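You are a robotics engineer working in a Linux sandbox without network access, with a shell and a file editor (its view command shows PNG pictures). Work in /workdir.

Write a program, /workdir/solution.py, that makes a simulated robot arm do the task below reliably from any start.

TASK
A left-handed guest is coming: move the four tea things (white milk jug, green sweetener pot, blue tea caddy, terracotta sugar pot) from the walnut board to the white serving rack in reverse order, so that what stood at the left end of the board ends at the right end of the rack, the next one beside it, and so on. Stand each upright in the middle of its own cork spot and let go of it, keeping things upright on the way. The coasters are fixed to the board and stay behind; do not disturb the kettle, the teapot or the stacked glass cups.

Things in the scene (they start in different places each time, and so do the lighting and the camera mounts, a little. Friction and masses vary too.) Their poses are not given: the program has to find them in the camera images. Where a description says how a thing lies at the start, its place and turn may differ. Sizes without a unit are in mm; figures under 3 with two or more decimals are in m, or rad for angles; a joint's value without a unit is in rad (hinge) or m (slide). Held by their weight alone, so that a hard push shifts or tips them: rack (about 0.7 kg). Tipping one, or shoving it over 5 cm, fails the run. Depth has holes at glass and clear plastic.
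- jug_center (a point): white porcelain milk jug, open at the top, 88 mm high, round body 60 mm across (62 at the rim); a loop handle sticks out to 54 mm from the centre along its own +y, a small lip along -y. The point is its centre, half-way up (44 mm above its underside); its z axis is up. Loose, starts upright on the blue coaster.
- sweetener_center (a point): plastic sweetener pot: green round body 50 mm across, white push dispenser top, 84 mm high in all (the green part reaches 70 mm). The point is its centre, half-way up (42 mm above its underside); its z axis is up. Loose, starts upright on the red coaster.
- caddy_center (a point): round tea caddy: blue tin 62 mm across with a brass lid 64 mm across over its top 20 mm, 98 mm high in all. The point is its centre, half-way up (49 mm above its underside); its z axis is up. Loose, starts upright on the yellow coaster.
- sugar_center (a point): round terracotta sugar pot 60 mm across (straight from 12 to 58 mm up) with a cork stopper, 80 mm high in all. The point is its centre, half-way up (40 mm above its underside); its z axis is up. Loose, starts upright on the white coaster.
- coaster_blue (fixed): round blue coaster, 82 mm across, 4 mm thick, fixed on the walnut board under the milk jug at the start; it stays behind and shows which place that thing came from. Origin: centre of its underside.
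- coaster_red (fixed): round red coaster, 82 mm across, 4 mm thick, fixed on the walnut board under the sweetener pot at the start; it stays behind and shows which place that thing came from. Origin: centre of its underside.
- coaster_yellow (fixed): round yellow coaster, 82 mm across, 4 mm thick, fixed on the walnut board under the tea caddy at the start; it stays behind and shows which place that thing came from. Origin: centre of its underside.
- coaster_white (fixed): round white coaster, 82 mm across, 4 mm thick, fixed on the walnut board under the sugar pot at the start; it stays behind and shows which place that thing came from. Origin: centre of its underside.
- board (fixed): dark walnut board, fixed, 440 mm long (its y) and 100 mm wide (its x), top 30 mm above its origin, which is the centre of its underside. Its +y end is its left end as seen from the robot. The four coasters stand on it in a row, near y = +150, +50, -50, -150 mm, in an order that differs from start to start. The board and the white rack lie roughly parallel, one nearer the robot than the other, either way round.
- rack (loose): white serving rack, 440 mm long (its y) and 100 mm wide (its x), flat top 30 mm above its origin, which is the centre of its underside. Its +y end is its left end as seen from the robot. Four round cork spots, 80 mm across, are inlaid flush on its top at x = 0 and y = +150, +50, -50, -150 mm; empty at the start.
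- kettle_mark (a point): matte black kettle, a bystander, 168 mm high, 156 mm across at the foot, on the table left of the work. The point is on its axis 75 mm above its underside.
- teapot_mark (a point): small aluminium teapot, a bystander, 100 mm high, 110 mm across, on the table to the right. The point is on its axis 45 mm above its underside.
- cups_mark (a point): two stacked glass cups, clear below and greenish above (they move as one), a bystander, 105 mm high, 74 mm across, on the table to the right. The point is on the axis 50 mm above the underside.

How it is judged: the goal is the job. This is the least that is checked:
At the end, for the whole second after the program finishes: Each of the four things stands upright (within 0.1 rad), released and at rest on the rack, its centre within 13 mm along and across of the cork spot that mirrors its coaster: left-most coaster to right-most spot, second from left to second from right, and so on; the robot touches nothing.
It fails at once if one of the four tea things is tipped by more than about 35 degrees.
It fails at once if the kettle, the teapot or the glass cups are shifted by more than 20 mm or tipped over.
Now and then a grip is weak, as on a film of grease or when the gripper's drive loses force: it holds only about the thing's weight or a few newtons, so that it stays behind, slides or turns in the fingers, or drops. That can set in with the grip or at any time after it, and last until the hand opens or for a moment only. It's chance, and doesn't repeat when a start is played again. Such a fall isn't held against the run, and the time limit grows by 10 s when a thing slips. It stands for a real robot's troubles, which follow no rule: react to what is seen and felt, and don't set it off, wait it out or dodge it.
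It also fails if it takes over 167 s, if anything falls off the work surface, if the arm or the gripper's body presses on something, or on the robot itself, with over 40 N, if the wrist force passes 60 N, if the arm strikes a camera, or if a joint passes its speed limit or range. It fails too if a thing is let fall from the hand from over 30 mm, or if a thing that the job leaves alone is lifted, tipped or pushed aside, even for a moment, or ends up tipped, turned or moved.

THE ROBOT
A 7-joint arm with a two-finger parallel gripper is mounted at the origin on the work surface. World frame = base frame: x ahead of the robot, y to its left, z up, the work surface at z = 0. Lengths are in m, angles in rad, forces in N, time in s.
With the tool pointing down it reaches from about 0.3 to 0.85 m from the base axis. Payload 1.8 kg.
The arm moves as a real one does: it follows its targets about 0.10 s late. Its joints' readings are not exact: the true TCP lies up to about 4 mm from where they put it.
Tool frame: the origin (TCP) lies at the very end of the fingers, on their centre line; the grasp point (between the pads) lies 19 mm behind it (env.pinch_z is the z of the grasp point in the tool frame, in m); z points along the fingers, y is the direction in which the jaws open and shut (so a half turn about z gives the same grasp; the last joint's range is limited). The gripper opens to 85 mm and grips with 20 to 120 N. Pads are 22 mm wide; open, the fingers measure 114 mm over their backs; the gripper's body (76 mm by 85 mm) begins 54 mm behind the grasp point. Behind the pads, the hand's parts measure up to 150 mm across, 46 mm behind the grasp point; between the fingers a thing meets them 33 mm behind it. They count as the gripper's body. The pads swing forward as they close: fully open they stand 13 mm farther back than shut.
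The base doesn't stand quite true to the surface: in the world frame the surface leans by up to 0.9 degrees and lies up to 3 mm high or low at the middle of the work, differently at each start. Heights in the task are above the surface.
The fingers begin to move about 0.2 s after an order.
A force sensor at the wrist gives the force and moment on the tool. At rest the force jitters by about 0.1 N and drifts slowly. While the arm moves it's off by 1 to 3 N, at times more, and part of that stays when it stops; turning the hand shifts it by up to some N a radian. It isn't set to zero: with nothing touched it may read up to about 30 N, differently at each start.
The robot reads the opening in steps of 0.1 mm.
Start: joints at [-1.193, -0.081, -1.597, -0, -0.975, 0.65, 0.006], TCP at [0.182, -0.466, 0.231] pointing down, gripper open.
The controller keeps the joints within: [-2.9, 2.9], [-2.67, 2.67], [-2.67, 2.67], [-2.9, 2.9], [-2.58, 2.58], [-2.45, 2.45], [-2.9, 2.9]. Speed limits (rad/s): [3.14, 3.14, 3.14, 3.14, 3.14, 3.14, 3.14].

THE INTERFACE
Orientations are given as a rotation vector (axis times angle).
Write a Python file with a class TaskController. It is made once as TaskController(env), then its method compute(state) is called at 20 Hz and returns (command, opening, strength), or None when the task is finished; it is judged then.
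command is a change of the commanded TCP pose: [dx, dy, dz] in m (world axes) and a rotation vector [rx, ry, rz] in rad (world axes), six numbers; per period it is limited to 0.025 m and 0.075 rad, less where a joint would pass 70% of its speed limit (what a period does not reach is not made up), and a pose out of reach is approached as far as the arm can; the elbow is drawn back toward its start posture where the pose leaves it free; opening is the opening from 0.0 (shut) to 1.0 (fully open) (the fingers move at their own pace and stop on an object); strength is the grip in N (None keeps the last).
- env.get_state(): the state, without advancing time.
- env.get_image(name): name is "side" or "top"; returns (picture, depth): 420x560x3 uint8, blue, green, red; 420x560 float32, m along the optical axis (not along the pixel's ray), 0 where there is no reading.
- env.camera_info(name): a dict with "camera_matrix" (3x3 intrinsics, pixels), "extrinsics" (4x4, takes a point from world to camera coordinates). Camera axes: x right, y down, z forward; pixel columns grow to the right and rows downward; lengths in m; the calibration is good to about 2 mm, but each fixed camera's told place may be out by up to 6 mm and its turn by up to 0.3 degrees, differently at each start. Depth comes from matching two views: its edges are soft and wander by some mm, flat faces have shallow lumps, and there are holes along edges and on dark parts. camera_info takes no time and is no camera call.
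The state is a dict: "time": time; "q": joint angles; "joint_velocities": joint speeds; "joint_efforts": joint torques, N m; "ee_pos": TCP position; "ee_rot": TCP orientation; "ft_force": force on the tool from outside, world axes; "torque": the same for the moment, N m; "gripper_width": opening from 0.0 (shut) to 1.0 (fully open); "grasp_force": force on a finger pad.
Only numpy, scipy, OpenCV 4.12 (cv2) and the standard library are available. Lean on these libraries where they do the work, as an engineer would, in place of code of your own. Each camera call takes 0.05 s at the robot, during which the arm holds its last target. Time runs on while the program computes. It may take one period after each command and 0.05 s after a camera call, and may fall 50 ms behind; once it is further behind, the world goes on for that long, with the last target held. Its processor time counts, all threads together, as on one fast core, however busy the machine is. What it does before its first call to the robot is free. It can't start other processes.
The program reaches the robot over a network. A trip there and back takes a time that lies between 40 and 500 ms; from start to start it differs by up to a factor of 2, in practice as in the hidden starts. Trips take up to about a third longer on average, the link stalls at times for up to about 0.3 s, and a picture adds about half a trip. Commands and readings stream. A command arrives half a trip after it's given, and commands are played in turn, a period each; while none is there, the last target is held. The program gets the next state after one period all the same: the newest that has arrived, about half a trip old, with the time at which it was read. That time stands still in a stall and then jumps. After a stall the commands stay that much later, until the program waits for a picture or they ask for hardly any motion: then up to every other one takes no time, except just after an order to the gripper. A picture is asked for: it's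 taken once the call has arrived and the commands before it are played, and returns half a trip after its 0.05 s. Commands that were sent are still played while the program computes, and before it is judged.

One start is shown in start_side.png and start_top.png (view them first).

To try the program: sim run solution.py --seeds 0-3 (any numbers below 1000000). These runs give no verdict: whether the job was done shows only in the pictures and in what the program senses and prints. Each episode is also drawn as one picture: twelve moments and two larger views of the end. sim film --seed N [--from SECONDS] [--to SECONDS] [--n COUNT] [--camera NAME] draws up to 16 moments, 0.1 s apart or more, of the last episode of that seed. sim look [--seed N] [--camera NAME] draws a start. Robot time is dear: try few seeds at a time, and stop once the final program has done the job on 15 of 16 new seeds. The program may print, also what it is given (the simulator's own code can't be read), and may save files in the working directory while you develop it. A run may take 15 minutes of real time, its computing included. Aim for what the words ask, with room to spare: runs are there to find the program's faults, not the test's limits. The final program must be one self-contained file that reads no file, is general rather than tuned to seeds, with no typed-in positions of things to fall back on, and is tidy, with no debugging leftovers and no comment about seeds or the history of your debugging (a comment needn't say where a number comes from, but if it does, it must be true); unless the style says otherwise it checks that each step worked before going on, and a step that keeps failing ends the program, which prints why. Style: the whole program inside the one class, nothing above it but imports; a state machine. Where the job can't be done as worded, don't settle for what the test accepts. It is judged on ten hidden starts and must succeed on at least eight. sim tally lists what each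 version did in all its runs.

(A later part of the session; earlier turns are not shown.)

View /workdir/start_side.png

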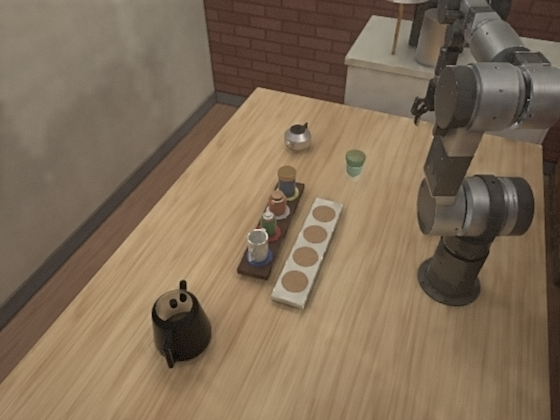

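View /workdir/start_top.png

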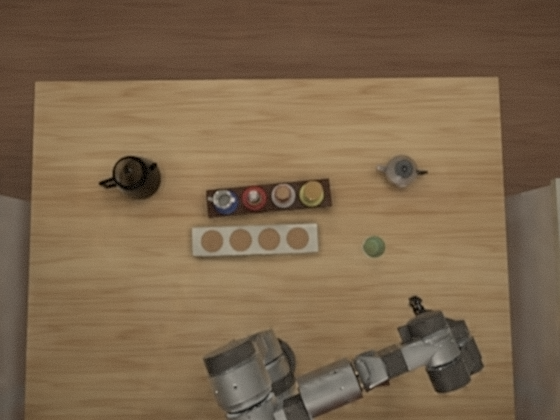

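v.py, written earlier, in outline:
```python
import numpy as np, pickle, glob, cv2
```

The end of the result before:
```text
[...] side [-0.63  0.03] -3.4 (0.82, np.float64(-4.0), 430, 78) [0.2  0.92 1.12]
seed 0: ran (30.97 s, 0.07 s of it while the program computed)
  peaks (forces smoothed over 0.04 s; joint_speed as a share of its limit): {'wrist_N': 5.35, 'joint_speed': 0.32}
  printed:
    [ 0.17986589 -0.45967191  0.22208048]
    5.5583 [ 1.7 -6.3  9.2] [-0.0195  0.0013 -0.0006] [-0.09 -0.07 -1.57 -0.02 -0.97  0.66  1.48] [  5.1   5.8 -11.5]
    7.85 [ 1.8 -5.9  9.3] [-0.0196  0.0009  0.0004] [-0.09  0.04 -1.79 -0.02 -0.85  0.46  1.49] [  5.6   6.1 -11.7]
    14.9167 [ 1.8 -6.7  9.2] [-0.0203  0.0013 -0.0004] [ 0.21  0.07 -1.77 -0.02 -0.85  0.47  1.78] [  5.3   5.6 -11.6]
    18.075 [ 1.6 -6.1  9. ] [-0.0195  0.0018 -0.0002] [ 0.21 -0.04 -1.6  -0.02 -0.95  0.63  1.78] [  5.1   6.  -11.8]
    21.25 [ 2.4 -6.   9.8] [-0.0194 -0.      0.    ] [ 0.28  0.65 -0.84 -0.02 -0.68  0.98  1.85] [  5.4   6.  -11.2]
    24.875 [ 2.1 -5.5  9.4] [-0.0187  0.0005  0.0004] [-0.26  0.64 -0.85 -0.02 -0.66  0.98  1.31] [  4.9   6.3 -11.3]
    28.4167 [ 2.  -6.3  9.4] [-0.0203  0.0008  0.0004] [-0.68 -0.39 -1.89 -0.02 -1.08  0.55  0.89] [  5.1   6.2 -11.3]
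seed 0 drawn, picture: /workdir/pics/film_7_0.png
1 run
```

```bash
cd /workdir; cat > p2.py <<'E'
from v import *
from scipy.spatial.transform import Rotation as R
log,pics,info=pickle.load(open('data/mv.pkl','rb'))
def proj(P,info):
    E=info['extrinsics'];Q=(P@E[:3,:3].T+E[:3,3])@info['camera_matrix'].T
    return (Q[...,:2]/Q[...,2:])
t=[]
for s,tp,st in pics[1:]:
    uv=proj(st['ee_pos'],info['side']);u,v=uv.astype(int)
    c=cv2.resize(s[0][v-45:v+15,u-30:u+30],None,fx=7,fy=7,interpolation=cv2.INTER_CUBIC)
    cv2.circle(c,(int((uv[0]-u+30.5)*7),int((uv[1]-v+45.5)*7)),3,(0,0,255),-1);t.append(c);print(st['gripper_width'],st['grasp_force'])
cv2.imwrite('pics/a.png',np.vstack([np.hstack(t[:4]),np.hstack(t[4:])]))
cv2.imwrite('pics/b.png',np.vstack([np.hstack([pics[i][k][0] for i in (1,6,8)]) for k in (0,1)]))
for st,p in log[75:175:2]: print(round(st['time'],2),np.round((st['ee_pos']-p)*1000,1),np.round(st['ft_force'],1))
for st,p in log[140:190]: print(round(st['time'],2),round(st['gripper_width'],3),st['grasp_force'])
E
python3 p2.py
```

View /workdir/pics/a.png

View /workdir/pics/b.png

```text
1.000304449648712 0.0
0.6999297423887587 0.0
0.0 0.0
0.0 0.0
0.0 0.0
0.0 0.0
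0.0 0.0
0.0 0.0
4.51 [-19.5 -27.5   7.9] [  5.5   6.2 -11.7]
4.61 [-13.1 -19.2   8.1] [  5.    6.7 -11.6]
4.69 [ -7.7 -14.    8.5] [  5.1   5.8 -11.3]
4.79 [-2.9 -9.8  8.8] [  5.1   6.  -11.8]
4.91 [-0.  -7.1  8.9] [  5.6   6.1 -11.6]
5.01 [ 1.1 -6.3  9. ] [  5.2   6.  -11.8]
5.09 [ 1.4 -6.3  9.1] [  5.1   6.  -11.7]
5.21 [ 1.5 -6.3  9.2] [  5.    5.8 -11.7]
5.31 [ 1.6 -6.3  9.2] [  5.    5.8 -11.7]
5.41 [ 1.6 -6.3  9.2] [  5.    6.  -11.6]
5.51 [ 1.7 -6.3  9.2] [  5.    5.9 -11.5]
5.61 [ 1.7 -6.2  9.6] [  5.    6.  -11.5]
5.68 [ 1.7 -6.1 12.3] [  5.1   5.9 -11.5]
5.81 [ 1.8 -6.  18.5] [  5.1   6.1 -11.7]
5.9 [ 1.8 -6.  28.7] [  5.    5.9 -11.6]
5.98 [ 1.8 -6.  42.8] [  4.9   5.9 -11.6]
6.09 [ 2.4 -6.1 59.8] [  5.    6.2 -11.7]
6.21 [ 4.8 -6.3 74.5] [  5.5   5.5 -10.3]
6.31 [ 3.1 -6.2 82. ] [  4.3   5.6 -11.1]
6.41 [ 2.4 -6.1 85.9] [  5.    5.9 -11.2]
6.5 [ 2.1 -6.  86.9] [  4.2   5.7 -11.5]
6.6 [ 1.8 -6.  81.5] [  4.9   5.4 -11.5]
6.71 [ 1.5 -5.9 69.9] [  6.2   6.1 -10.8]
6.81 [ 1.3 -5.8 56.7] [  5.4   5.5 -11.9]
6.91 [ 1.2 -5.7 42. ] [  4.6   6.4 -11. ]
7.01 [ 1.2 -5.7 28.4] [  5.1   5.8 -11.7]
7.11 [ 1.3 -5.7 18.2] [  4.9   6.5 -11.5]
7.21 [ 1.5 -5.9 12.2] [  5.2   6.3 -11.8]
7.3 [ 1.8 -5.9  9.9] [  5.5   5.9 -11.9]
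7.39 [ 2.2 -6.   9.7] [  5.4   6.  -11.4]
7.51 [ 2.3 -6.   9.7] [  5.4   6.  -11.8]
7.61 [ 2.4 -6.   9.7] [  5.6   6.  -11.7]
7.71 [ 2.3 -6.   9.7] [  5.6   6.1 -11.6]
7.8 [ 1.9 -5.9  9.3] [  5.8   6.3 -11.8]
8.75 [ 1.8 -5.9  9. ] [  5.5   6.1 -11.5]
8.86 [ 1.7 -5.9  9. ] [  5.5   6.1 -11.6]
8.96 [ 1.8 -5.9  9. ] [  5.6   6.  -11.4]
9.05 [ 1.7 -5.9  9. ] [  5.4   5.9 -11.5]
9.16 [ 1.7 -5.9  9. ] [  5.5   6.1 -11.6]
9.25 [ 1.7 -5.9  9. ] [  5.3   6.  -11.4]
9.34 [ 1.7 -5.9  9. ] [  5.5   6.1 -11.6]
9.45 [ 1.7 -5.9  9. ] [  5.4   6.  -11.5]
9.53 [ 1.7 -5.9  9. ] [  5.5   6.  -11.6]
9.66 [ 1.7 -6.   9. ] [  5.5   5.8 -11.5]
10.58 [ 1.9 -6.3  9. ] [  5.4   5.8 -11.3]
10.68 [ 1.9 -6.3  9. ] [  5.4   5.8 -11.2]
10.79 [ 1.9 -6.3  9. ] [  5.3   5.8 -11.3]
10.89 [ 2.  -6.3  9. ] [  5.4   5.8 -11.1]
10.98 [ 1.9 -6.3  9. ] [  5.5   5.9 -11.3]
11.08 [ 1.9 -6.3  9. ] [  5.4   5.8 -11.5]
7.76 1.0 0.0
7.8 1.0 0.0
7.85 1.0 0.0
8.75 1.0 0.0
8.81 1.0 0.0
8.86 1.0 0.0
8.89 1.0 0.0
8.96 1.0 0.0
9.01 1.0 0.0
9.05 1.0 0.0
9.1 1.0 0.0
9.16 0.993 0.0
9.2 0.935 0.0
9.25 0.857 0.0
9.3 0.776 0.0
9.34 0.711 0.0
9.41 0.7 0.0
9.45 0.7 0.0
9.45 0.7 0.0
9.53 0.7 0.0
9.59 0.7 0.0
9.66 0.7 0.0
9.71 0.7 0.0
10.58 0.7 0.0
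10.64 0.7 0.0
10.68 0.7 0.0
10.74 0.7 0.0
10.79 0.7 0.0
10.83 0.7 0.0
10.89 0.7 0.0
10.94 0.7 0.0
10.98 0.694 0.0
11.03 0.632 0.0
11.08 0.531 0.0
11.14 0.428 0.0
11.19 0.34 0.0
11.23 0.266 0.0
11.29 0.164 0.0
11.32 0.105 0.0
11.38 0.01 0.0
11.43 0.0 0.0
11.48 0.0 0.0
11.52 0.0 0.0
11.59 0.0 0.0
11.64 0.0 0.0
11.68 0.0 0.0
11.72 0.0 0.0
11.78 0.0 0.0
12.68 0.0 0.0
12.72 0.0 0.0
```

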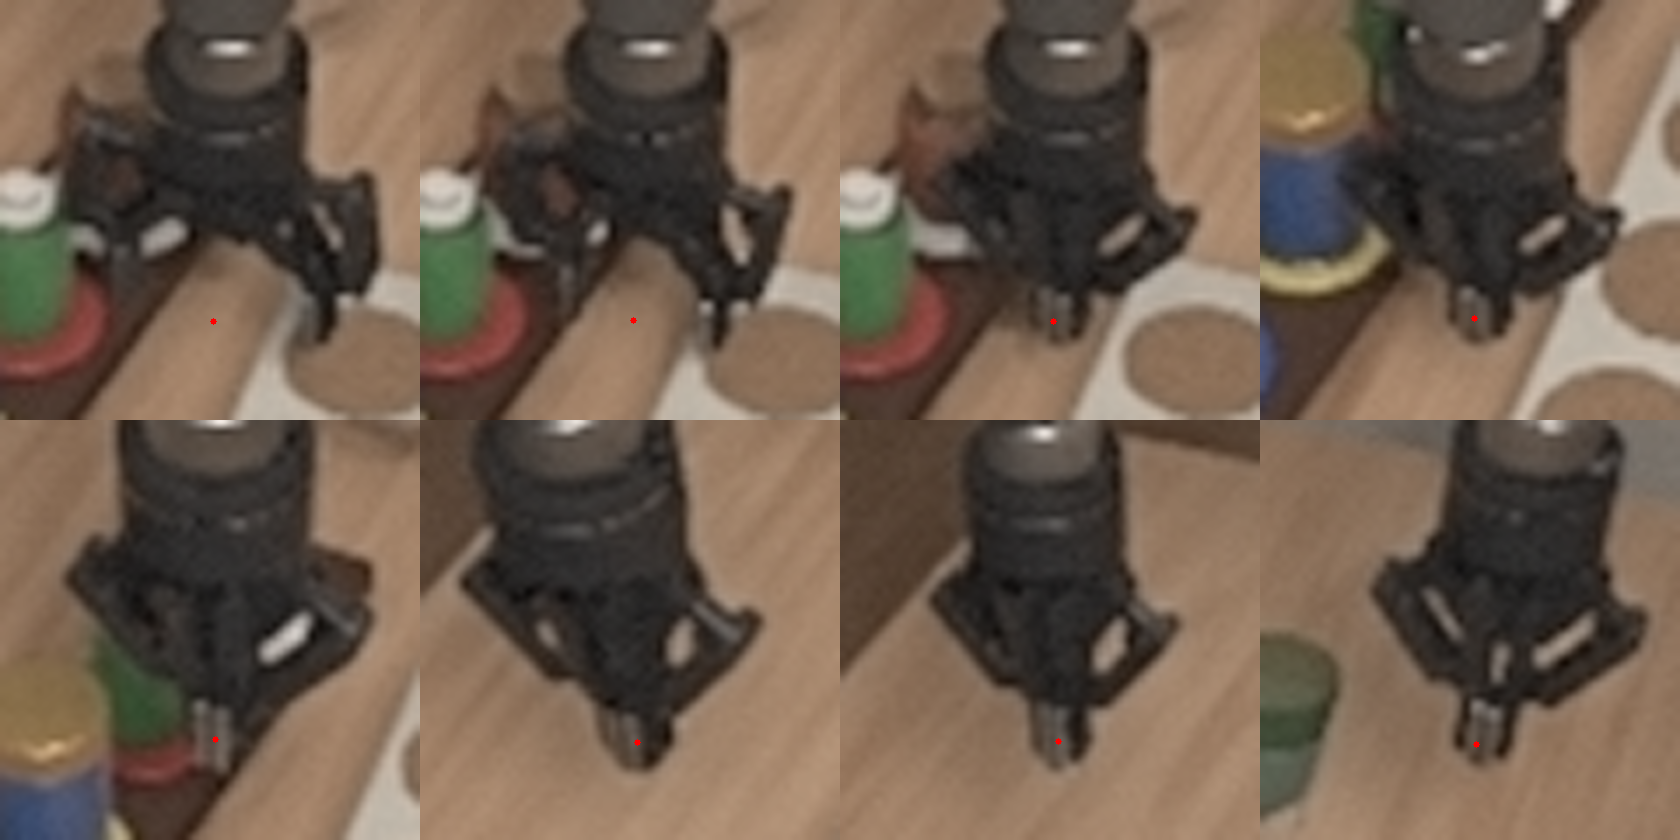

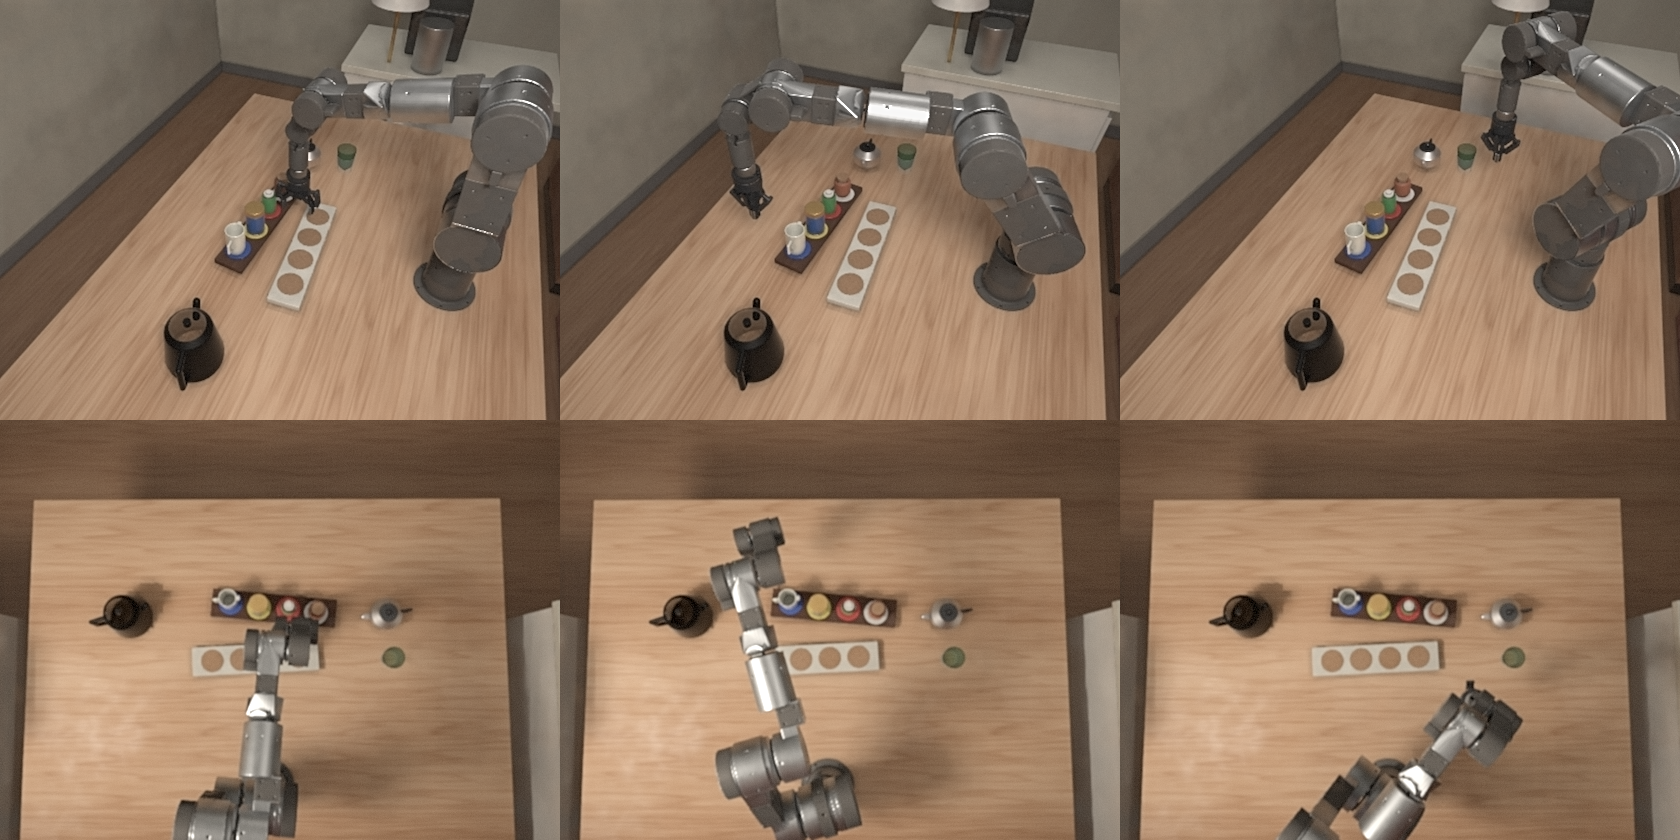

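```bash
cd /workdir; cat > solution.py <<'E'
import cv2
import numpy as np
from scipy import ndimage, optimize
from scipy.spatial.transform import Rotation


class TaskController:
    """Moves the four tea things from the board to the rack in reverse order.

    A state machine: every state is a generator that yields one command per period and
    returns the name of the next state.

        find_rows -> calibrate -> inspect -> reach -> grip -> lift -> carry -> lower -> release
                                   |   ^---------------------- withdraw <------------------'
                                   '-> done or failed

    A step that goes wrong also leads to withdraw; inspect then finds the thing again.
    Positions are in the frame of the arm's own readings; heights are above the table.
    """

    class Failure(Exception):
        """The job cannot go on."""

    PERIOD = 0.05
    WORK_AREA = ((0.25, 0.90), (-0.45, 0.45))    # x and y range that is searched
    ROW_HALF = np.array([0.05, 0.22])            # half sizes of the board and of the rack
    ROW_TOP = 0.030
    COASTER_TOP = 0.034
    COASTER_RADIUS = 0.041
    SPOT_RADIUS = 0.040
    SLOTS = (0.15, 0.05, -0.05, -0.15)           # along a row, from left to right

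    # wall: heights between which the side is straight; grip: height of the grasp point;
    # rings: visible circles as (radius, height, seen all round);
    # coaster: rough blue, green, red of its coaster, relative to the rack's white.
    THINGS = {
        'milk jug': dict(
            height=0.088, radius=0.030, extent=0.054, wall=(0.005, 0.085), grip=0.070,
            rings=((0.031, 0.088, True), (0.026, 0.088, True), (0.030, 0.0, False)),
            coaster=(0.6, 0.35, 0.25)),
        'sweetener pot': dict(
            height=0.084, radius=0.025, extent=0.025, wall=(0.005, 0.062), grip=0.058,
            rings=((0.018, 0.078, True), (0.025, 0.062, True), (0.025, 0.0, False)),
            coaster=(0.3, 0.3, 0.85)),
        'tea caddy': dict(
            height=0.098, radius=0.031, extent=0.032, wall=(0.005, 0.095), grip=0.080,
            rings=((0.032, 0.098, True), (0.032, 0.078, False), (0.031, 0.0, False)),
            coaster=(0.4, 0.85, 0.95)),
        'sugar pot': dict(
            height=0.080, radius=0.030, extent=0.030, wall=(0.012, 0.058), grip=0.053,
            rings=((0.020, 0.080, True), (0.030, 0.058, True), (0.027, 0.002, False)),
            coaster=(1.0, 1.0, 1.0)),
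    }

    # ------------------------------------------------------------------ cameras

    def project(self, camera, points):
        """Pixel positions of world points, with the camera's calibration shift applied."""
        info = self.cameras[camera]
        pose = info['camera_matrix'] @ info['extrinsics'][:3]
        pixels = (points + self.shift[camera]) @ pose[:, :3].T + pose[:, 3]
        return (pixels[..., :2] / pixels[..., 2:]).astype(np.float32)

    def eye(self, camera):
        return np.linalg.inv(self.cameras[camera]['extrinsics'])[:3, 3] - self.shift[camera]

    def look(self, camera, count=1):
        """Averages some pictures into a view: colour, colour gradients and a point cloud."""
        frames = [self.env.get_image(camera) for _ in range(count)]
        colour = np.mean([frame[0] for frame in frames], axis=0, dtype=np.float32)
        depths = np.array([frame[1] for frame in frames])
        depth = depths.sum(axis=0) / np.maximum((depths > 0).sum(axis=0), 1)
        smooth = cv2.GaussianBlur(np.log(colour + 30), (0, 0), 0.5)
        gradient = [cv2.Scharr(smooth, cv2.CV_32F, dx, 1 - dx, scale=1 / 32) for dx in (1, 0)]
        return dict(camera=camera, colour=colour, depth=depth, gradient=gradient)

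    def cloud(self, view):
        """World points of the view's depth readings over the work area."""
        info = self.cameras[view['camera']]
        rows, columns = np.nonzero(view['depth'])
        unproject = info['extrinsics'][:3, :3].T @ np.linalg.inv(info['camera_matrix'])
        rays = np.column_stack([columns, rows, np.ones(len(rows))]) @ unproject.T
        points = self.eye(view['camera']) + rays * view['depth'][rows, columns, None]
        low, high = np.transpose(self.WORK_AREA)
        return points[np.all((points[:, :2] > low) & (points[:, :2] < high), axis=1)]

    def sample(self, view, image, points):
        """Values of an image of the view at a two-dimensional array of world points."""
        return cv2.remap(image, self.project(view['camera'], points), None, cv2.INTER_LINEAR)

    # ------------------------------------------------------------------ geometry

    @staticmethod
    def heading(angle):
        return np.stack([np.cos(angle), np.sin(angle)], axis=-1)

    def from_row(self, row, across, along):
        """World xy of a point given in the frame of a row, whose pose is (x, y, angle)."""
        return (row[:2] + np.multiply.outer(across, self.heading(row[2]))
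                + np.multiply.outer(along, self.heading(row[2] + np.pi / 2)))

    def in_row(self, row, xy):
        """The inverse of from_row: (across, along) in the last axis."""
        return (xy - row[:2]) @ self.heading(row[2] + np.array([0, np.pi / 2])).T

    def above(self, xy, height):
        """World points at a height above the table."""
        z = (xy - np.mean(self.WORK_AREA, axis=1)) @ self.slope + height
        return np.concatenate([xy, z[..., None]], axis=-1)

    def support(self, xy):
        """Height of the bare board, rack or table at the given places."""
        on_row = [np.all(np.abs(self.in_row(row, xy)) < self.ROW_HALF, axis=-1)
                  for row in (self.board, self.rack)]
        return self.ROW_TOP * np.logical_or(*on_row)

    def footing(self, xy):
        """Height of the underside of a thing that stands at xy."""
        coasters = self.from_row(self.board, 0, np.array(self.SLOTS))
        if np.linalg.norm(coasters - xy, axis=1).min() < self.COASTER_RADIUS:
            return self.COASTER_TOP
        return float(self.support(xy))

    @staticmethod
    def grid(reach, step):
        """Square grid of xy offsets, one to a row."""
        ticks = np.arange(-reach, reach + step / 2, step)
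        return np.stack(np.meshgrid(ticks, ticks), axis=-1).reshape(-1, 2)

    def work_grid(self, step):
        ticks = [np.arange(low, high, step) for low, high in self.WORK_AREA]
        return np.stack(np.meshgrid(*ticks, indexing='ij'), axis=-1)

    # ------------------------------------------------------------------ outline matching
    # An outline is an array of rows (x, y, z, tangent x, tangent y, tangent z).

    def arc(self, centre, radius, angles):
        flat = np.zeros((len(angles), 1))
        points = centre + np.hstack([radius * self.heading(angles), flat])
        return np.hstack([points, self.heading(angles + np.pi / 2), flat])

    @staticmethod
    def line(start, end, count):
        tangent = (end - start) / np.linalg.norm(end - start)
        return np.hstack([np.linspace(start, end, count), np.tile(tangent, (count, 1))])

    def edge_score(self, view, outline, offsets):
        """Strength of the colour edges along the outline, for each 3D offset of it."""
        points, tangents = outline[:, :3], outline[:, 3:]
        along = (self.project(view['camera'], points + 0.001 * tangents)
                 - self.project(view['camera'], points))
        along /= np.linalg.norm(along, axis=1, keepdims=True)
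        gx, gy = (self.sample(view, g, points + offsets[:, None]) for g in view['gradient'])
        across = np.linalg.norm(gx * along[:, 1:] - gy * along[:, :1], axis=-1)
        return np.tanh(across / 0.25).mean(axis=1)

    def spots_outline(self, rack):
        angles = np.linspace(0, 2 * np.pi, 40, endpoint=False)
        centres = self.above(self.from_row(rack, 0, np.array(self.SLOTS)), self.ROW_TOP)
        return np.vstack([self.arc(centre, self.SPOT_RADIUS, angles) for centre in centres])

    def rim_outline(self, row):
        signs = np.array([[1, 1], [1, -1], [-1, -1], [-1, 1]])
        corners = self.above(self.from_row(row, *(signs * self.ROW_HALF).T), self.ROW_TOP)
        return np.vstack([self.line(corners[i - 1], corners[i], 30) for i in range(4)])

    def thing_outline(self, name, xy, foot, camera):
        shape = self.THINGS[name]
        toward = self.eye(camera)[:2] - xy
        facing = np.arctan2(toward[1], toward[0])
        parts = []
        for radius, height, all_round in shape['rings']:
            if all_round:
                angles = np.linspace(0, 2 * np.pi, 36, endpoint=False)
            elif camera == 'side':
                angles = facing + np.linspace(-1.4, 1.4, 16)
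            else:
                continue
            parts.append(self.arc(self.above(xy, foot + height), radius, angles))
        if camera == 'side':
            for edge in xy + shape['radius'] * self.heading(facing + np.array([-1, 1]) * np.pi / 2):
                parts.append(self.line(*(self.above(edge, foot + h) for h in shape['wall']), 16))
        return np.vstack(parts)

    def search(self, score, reach):
        """The 2D offset within reach that maximises score, coarse to fine."""
        best = np.zeros(2)
        for offsets in (self.grid(reach, 0.002), self.grid(0.002, 0.0004)):
            best = (best + offsets)[np.argmax(score(best + offsets))]
        return best

    def fit_row(self, views, outline, guess, reach):
        """Refines the pose of the board or the rack; returns it and its edge score."""
        def score(pose, offsets=np.zeros((1, 2))):
            level = np.pad(offsets, ((0, 0), (0, 1)))
            return np.mean([self.edge_score(view, outline(pose), level) for view in views], axis=0)

        start = guess + np.append(self.search(lambda offsets: score(guess, offsets), reach), 0)
        simplex = start + np.vstack([np.zeros(3), np.diag([0.002, 0.002, 0.02])])
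        fit = optimize.minimize(lambda pose: -score(pose)[0], start, method='Nelder-Mead',
                                options=dict(initial_simplex=simplex, xatol=2e-4))
        return fit.x, -fit.fun

    def fit_thing(self, views, name, guess, foot, reach):
        """Refines the place of an upright thing; returns it and its edge score in each view."""
        outlines = [self.thing_outline(name, guess, foot, view['camera']) for view in views]

        def scores(offsets):
            level = np.pad(offsets, ((0, 0), (0, 1)))
            return np.array([self.edge_score(*pair, level) for pair in zip(views, outlines)])

        offset = self.search(lambda offsets: scores(offsets).sum(axis=0), reach)
        return guess + offset, scores(offset[None])[:, 0]

    # ------------------------------------------------------------------ finding things

    def table_plane(self, points):
        """Slope in x and y and mid height of the table in a point cloud."""
        design = np.column_stack([points[:, :2] - np.mean(self.WORK_AREA, axis=1),
                                  np.ones(len(points))])
        plane = np.array([0, 0, np.median(points[:, 2])])
        for band in (0.02, 0.015, 0.012):
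            near = np.abs(design @ plane - points[:, 2]) < band
            plane = np.linalg.lstsq(design[near], points[near, 2], rcond=None)[0]
        return plane

    def height_map(self, top, step):
        """Heights over the work grid from the top view, holes filled from their neighbours."""
        points = self.cloud(top)
        plane = self.table_plane(points)
        heights = (points[:, 2] - plane[2]
                   - (points[:, :2] - np.mean(self.WORK_AREA, axis=1)) @ plane[:2])
        result = np.full(self.work_grid(step).shape[:2], -np.inf, np.float32)
        cells = np.round((points[:, :2] - np.array(self.WORK_AREA)[:, 0]) / step).astype(int)
        np.maximum.at(result, tuple(np.minimum(cells, np.array(result.shape) - 1).T), heights)
        nearest = ndimage.distance_transform_edt(np.isinf(result), return_indices=True)[1]
        return result[tuple(nearest)]

    def match_row(self, feature, step, with_spots):
        """Rough pose of the row-shaped patch in a feature map over the work grid."""
        half = np.round((self.ROW_HALF + [0.06, 0.03]) / step).astype(int)
        window = np.moveaxis(np.mgrid[-half[0]:half[0] + 1, -half[1]:half[1] + 1], 0, -1) * step
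        padded = np.pad(feature.astype(np.float32), [(n, n) for n in half], mode='edge')
        matches = []
        for angle in np.radians(np.arange(-24, 25, 2)):
            local = self.in_row(np.array([0, 0, angle]), window)
            pattern = np.all(np.abs(local) < self.ROW_HALF, axis=-1)
            for along in self.SLOTS if with_spots else ():
                pattern &= np.linalg.norm(local - [0, along], axis=-1) > self.SPOT_RADIUS
            response = cv2.matchTemplate(padded, pattern.astype(np.float32), cv2.TM_CCOEFF_NORMED)
            _, value, _, (column, row) = cv2.minMaxLoc(response)
            matches.append((value, row, column, angle))
        value, row, column, angle = max(matches)
        return np.append(self.work_grid(step)[row, column], angle), value

    def locate_rows(self, top, side):
        """Finds the table's slope, the rack and the board."""
        step = 0.004
        self.slope = np.mean([self.table_plane(self.cloud(v))[:2] for v in (top, side)], axis=0)
        places = self.work_grid(step)
        heights = self.height_map(top, step)
        raised = np.clip(heights / self.ROW_TOP, 0, 1) * (heights < 0.2)
        blue, _, red = np.moveaxis(
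            self.sample(top, top['colour'], self.above(places, self.ROW_TOP)), -1, 0)
        whiteness = blue / (red + 1) * np.minimum(blue / np.median(blue), 1.5)
        rack, rack_match = self.match_row(whiteness * (heights < 0.06), step, True)
        off_rack = np.any(np.abs(self.in_row(rack, places)) > self.ROW_HALF + 0.01, axis=-1)
        board, board_match = self.match_row(raised * off_rack, step, False)
        self.rack, _ = self.fit_row([top], self.spots_outline, rack, 0.006)
        self.board, _ = self.fit_row([top], self.rim_outline, board, 0.012)
        return rack_match, board_match

    def align_cameras(self, top, side):
        """Shifts the top camera so that it sees the rack where the side camera does."""
        rack, score = self.fit_row([side], self.spots_outline, self.rack, 0.03)
        error = self.rack[:2] - rack[:2]
        self.shift['top'][:2] += error
        self.rack[:2] -= error
        self.board[:2] -= error
        return score

    def identify(self, top):
        """Names of the things from left to right, told by the colours of their coasters."""
        def median_colour(xy, height):
            return np.median(self.sample(top, top['colour'], self.above(xy, height)[None])[0], 0)

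        white = median_colour(self.from_row(self.rack, 0, np.array([-0.1, 0, 0.1])), self.ROW_TOP)
        ring = 0.036 * self.heading(np.linspace(0, 2 * np.pi, 36, endpoint=False))
        seen = np.array([median_colour(self.from_row(self.board, 0, along) + ring, self.COASTER_TOP)
                         for along in self.SLOTS]) / white
        print(np.round(seen,2).tolist())
        expected = np.array([shape['coaster'] for shape in self.THINGS.values()])
        seen, expected = (c / np.linalg.norm(c, axis=1, keepdims=True) for c in (seen, expected))
        distance = np.linalg.norm(seen[:, None] - expected, axis=-1)
        _, choice = optimize.linear_sum_assignment(distance)
        return [list(self.THINGS)[i] for i in choice]
E
cat > off.py <<'E'
from v import *
from solution import TaskController as T
import time
class Env:
    def __init__(s,d): s.d=d; s.i=0
    def get_image(s,n): s.i+=1; return s.d[n][s.i%len(s.d[n])]
def mk(d):
    c=T.__new__(T); c.env=Env(d); c.cameras={n:d[n+'_info'] for n in('top','side')}; c.shift={n:np.zeros(3) for n in c.cameras}; return c
def crop(c,v,P,out,S=8,h=22):
    u,w=c.project(v['camera'],P).astype(int)
    im=cv2.resize(v['colour'][w-h:w+h,u-h:u+h],None,fx=S,fy=S,interpolation=cv2.INTER_CUBIC).clip(0,255).astype(np.uint8)
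    for p in c.project(v['camera'],out[:,:3]): cv2.circle(im,(int((p[0]-u+h+.5)*S),int((p[1]-w+h+.5)*S)),1,(0,255,0),-1)
    return im
if __name__=='__main__':
  rows=[];prof={}
  for d in D:
    c=mk(d);t=time.time();top,side=c.look('top',2),c.look('side',2)
    print(c.locate_rows(top,side),c.align_cameras(top,side),c.shift['top'],c.rack,c.board,time.time()-t)
    names=c.identify(top);r={}
    for n,a in zip(names,c.SLOTS):
        g=c.from_row(c.board,0,a);xy,s=c.fit_thing([top,side],n,g,.034,.014)
        print('  ',n,np.round(c.in_row(c.board,xy)*1000,1),s.round(2),[np.round((c.fit_thing([v],n,g,.034,.014)[0]-xy)*1000,1) for v in(top,side)])
        r[n]=np.hstack([crop(c,v,c.above(xy,.08),c.thing_outline(n,xy,.034,v['camera']),5) for v in(top,side)])
        # mean picture centred on the thing
        for v in (top,side):
            e=c.eye(v['camera']);tw=e[:2]-xy;f=np.arctan2(tw[1],tw[0])
            m=np.zeros((56,40))
            for i,h in enumerate(np.arange(0,.112,.002)):
                for j,rr in enumerate(np.arange(.005,.045,.001)):
                    m[i,j]=c.edge_score(v,c.arc(c.above(xy,.034+h),rr,f+np.linspace(-1.4,1.4,16) if v is side else np.linspace(0,6.28,36)),np.zeros((1,3)))[0]
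            prof[n,v['camera']]=prof.get((n,v['camera']),0)+m/6
    rows.append(np.hstack([r[n] for n in c.THINGS]))
  cv2.imwrite('pics/a.png',np.vstack(rows))
  for n in c.THINGS:
    m=prof[n,'top'];print(n,'top, by radius at top height',{j+5:round(x,2) for j,x in enumerate(m[int(c.THINGS[n]['height']*500)-3].tolist()) if 8<j<32})
    m=prof[n,'side'];from scipy import ndimage as nd
    print([(2*int(i),int(j)+5,round(float(m[i,j]),2)) for i,j in np.argwhere((nd.maximum_filter(m,5)==m)&(m>.3))])
E
python3 off.py
```

View /workdir/pics/a.png

```text
(0.8532018065452576, 0.9349262714385986) 0.8204739689826965 [-0.00102954 -0.00683481  0.        ] [ 0.54541837 -0.06122419 -0.08978057] [ 0.67508001 -0.10964613 -0.08166578] 0.46286678314208984
[[0.5400000214576721, 0.7799999713897705, 0.9100000262260437], [0.4699999988079071, 0.3799999952316284, 0.3799999952316284], [0.5699999928474426, 0.6200000047683716, 0.699999988079071], [0.25, 0.2800000011920929, 0.47999998927116394]]
   tea caddy [  1.2 150.5] [0.57 0.62] [array([0., 0.]), array([0., 0.])]
   milk jug [-0.2 42.8] [0.71 0.5 ] [array([-8.4, 11.6]), array([1.2, 4. ])]
   sugar pot [  2.9 -51. ] [0.55 0.55] [array([ 3.6, -1.6]), array([0.4, 2.4])]
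   sweetener pot [  -2.1 -143.4] [0.74 0.54] [array([ 1.2, -0.8]), array([-0.4,  0.8])]
(0.8675939440727234, 0.9271344542503357) 0.8173664808273315 [-0.00063649 -0.00197443  0.        ] [ 0.65954704  0.0051078  -0.06906472] [0.49833463 0.00254631 0.02054547] 0.2900660037994385
[[0.6100000143051147, 0.5, 0.5], [0.7400000095367432, 0.7599999904632568, 0.8299999833106995], [0.4000000059604645, 0.41999998688697815, 0.699999988079071], [0.5, 0.6899999976158142, 0.800000011920929]]
   milk jug [ -2.8 152.1] [0.7  0.62] [array([-7.2, -1.6]), array([ 0., -2.])]
   sugar pot [ 2.8 51.5] [0.62 0.47] [array([ 4. , -0.8]), array([0. , 0.8])]
   sweetener pot [ -0.4 -50.4] [0.65 0.58] [array([-0.8, -0.4]), array([0.4, 2.4])]
   tea caddy [   1.2 -150. ] [0.48 0.65] [array([-0.4, -2.4]), array([-0.4,  1.6])]
(0.9093690514564514, 0.94126296043396) 0.7321614027023315 [-0.00193808  0.01175911  0.        ] [ 0.70906092 -0.01391945 -0.01824172] [ 0.52356521 -0.06098831  0.08863177] 0.24098968505859375
[[0.41999998688697815, 0.4399999976158142, 0.7799999713897705], [0.7400000095367432, 0.6399999856948853, 0.6200000047683716], [0.8399999737739563, 0.8600000143051147, 0.8700000047683716], [0.5299999713897705, 0.7099999785423279, 0.7900000214576721]]
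   sweetener pot [ -2.5 149.4] [0.59 0.66] [array([ 0. , -3.2]), array([0. , 0.4])]
   milk jug [ 5.8 42.7] [0.66 0.64] [array([0.8, 9.2]), array([-0.8,  1.2])]
   sugar pot [ -0.  -54.8] [0.69 0.54] [array([0., 0.]), array([-0.8,  1.6])]
   tea caddy [   0.5 -148.8] [0.56 0.39] [array([-0.4,  0.4]), array([-0.4,  4. ])]
(0.8846383690834045, 0.9381327629089355) 0.8087921142578125 [ 0.00852292 -0.00106582  0.        ] [0.43361518 0.04483871 0.04152971] [ 0.61098884 -0.02072951 -0.10202055] 0.255704402923584
[[0.6200000047683716, 0.5, 0.46000000834465027], [0.6100000143051147, 0.8199999928474426, 0.9200000166893005], [0.4099999964237213, 0.4099999964237213, 0.6700000166893005], [0.8199999928474426, 0.8100000023841858, 0.8399999737739563]]
   milk jug [ 10.3 151.9] [0.66 0.52] [array([1.6, 7.2]), array([-2.4,  1.2])]
   tea caddy [-3.  52.1] [0.63 0.5 ] [array([ 2. , -1.2]), array([-1.2,  0.8])]
   sweetener pot [  2.2 -51.8] [0.76 0.54] [array([ 0.8, -1.6]), array([-1.2,  1.2])]
   sugar pot [   1.6 -149.4] [0.67 0.45] [array([ 0.4, -1.2]), array([-0.4,  3.6])]
(0.8851399421691895, 0.9277833104133606) 0.7495247721672058 [-0.00177124 -0.00234943  0.        ] [ 0.59818119 -0.00494745 -0.09253526] [ 0.42425575 -0.11508753 -0.04840336] 0.24218058586120605
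[[0.5199999809265137, 0.7400000095367432, 0.8399999737739563], [0.6000000238418579, 0.6100000143051147, 0.6399999856948853], [0.3199999928474426, 0.3400000035762787, 0.5899999737739563], [0.7200000286102295, 0.5899999737739563, 0.5699999928474426]]
   tea caddy [  2.3 143.7] [0.48 0.54] [array([4. , 8.4]), array([-2. ,  4.8])]
   sugar pot [ 1.  53.3] [0.63 0.5 ] [array([0.4, 0. ]), array([0., 0.])]
   sweetener pot [  0.4 -50.4] [0.68 0.51] [array([1.2, 0.4]), array([ 0.4, -1.6])]
   milk jug [  -0.4 -149.6] [0.75 0.43] [array([0.8, 0. ]), array([-0.8, -1.6])]
(0.9170995354652405, 0.9140729308128357) 0.8321119546890259 [-0.00398479 -0.00308147  0.        ] [ 0.43035984  0.07889645 -0.06962752] [ 0.61108915  0.07700459 -0.08882941] 0.34032726287841797
[[0.8199999928474426, 0.8199999928474426, 0.8399999737739563], [0.5299999713897705, 0.75, 0.8399999737739563], [0.38999998569488525, 0.4099999964237213, 0.6899999976158142], [0.6600000262260437, 0.5600000023841858, 0.5400000214576721]]
   sugar pot [  1.2 150.1] [0.57 0.48] [array([0.8, 0. ]), array([-0.8,  1.6])]
   tea caddy [ 1.4 57. ] [0.58 0.59] [array([0.4, 0. ]), array([-0.4,  0.4])]
   sweetener pot [  3.6 -49.3] [0.67 0.58] [array([4. , 2.8]), array([0. , 0.4])]
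   milk jug [   1.4 -138.6] [0.57 0.4 ] [array([1.6, 0.4]), array([  4.4, -11.2])]
milk jug top, by radius at top height {14: 0.36, 15: 0.39, 16: 0.41, 17: 0.44, 18: 0.47, 19: 0.5, 20: 0.51, 21: 0.52, 22: 0.53, 23: 0.55, 24: 0.58, 25: 0.62, 26: 0.63, 27: 0.63, 28: 0.63, 29: 0.63, 30: 0.66, 31: 0.68, 32: 0.68, 33: 0.66, 34: 0.63, 35: 0.61, 36: 0.6}
[(0, 28, 0.54), (0, 44, 0.38), (14, 41, 0.43), (90, 31, 0.47)]
sweetener pot top, by radius at top height {14: 0.75, 15: 0.82, 16: 0.86, 17: 0.88, 18: 0.88, 19: 0.86, 20: 0.81, 21: 0.72, 22: 0.62, 23: 0.53, 24: 0.47, 25: 0.44, 26: 0.43, 27: 0.41, 28: 0.4, 29: 0.38, 30: 0.37, 31: 0.37, 32: 0.38, 33: 0.38, 34: 0.38, 35: 0.37, 36: 0.36}
[(0, 22, 0.45), (0, 42, 0.4), (42, 28, 0.32), (72, 16, 0.92), (82, 6, 0.41), (96, 5, 0.55)]
tea caddy top, by radius at top height {14: 0.03, 15: 0.04, 16: 0.04, 17: 0.05, 18: 0.06, 19: 0.07, 20: 0.08, 21: 0.08, 22: 0.09, 23: 0.11, 24: 0.14, 25: 0.18, 26: 0.24, 27: 0.3, 28: 0.37, 29: 0.43, 30: 0.48, 31: 0.52, 32: 0.54, 33: 0.55, 34: 0.55, 35: 0.53, 36: 0.51}
[(0, 30, 0.76), (0, 43, 0.71), (14, 41, 0.66), (62, 5, 0.38), (64, 21, 0.52), (68, 5, 0.44), (76, 31, 0.54), (96, 32, 0.44)]
sugar pot top, by radius at top height {14: 0.2, 15: 0.29, 16: 0.38, 17: 0.46, 18: 0.52, 19: 0.56, 20: 0.58, 21: 0.56, 22: 0.51, 23: 0.44, 24: 0.4, 25: 0.43, 26: 0.55, 27: 0.61, 28: 0.64, 29: 0.63, 30: 0.62, 31: 0.61, 32: 0.58, 33: 0.56, 34: 0.56, 35: 0.58, 36: 0.6}
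[(0, 25, 0.69), (0, 44, 0.69), (16, 38, 0.52), (34, 6, 0.36), (40, 13, 0.36), (46, 5, 0.35), (46, 32, 0.38), (48, 22, 0.4), (56, 15, 0.41), (60, 32, 0.41), (68, 28, 0.43), (72, 18, 0.62), (102, 5, 0.43), (104, 8, 0.43)]
```

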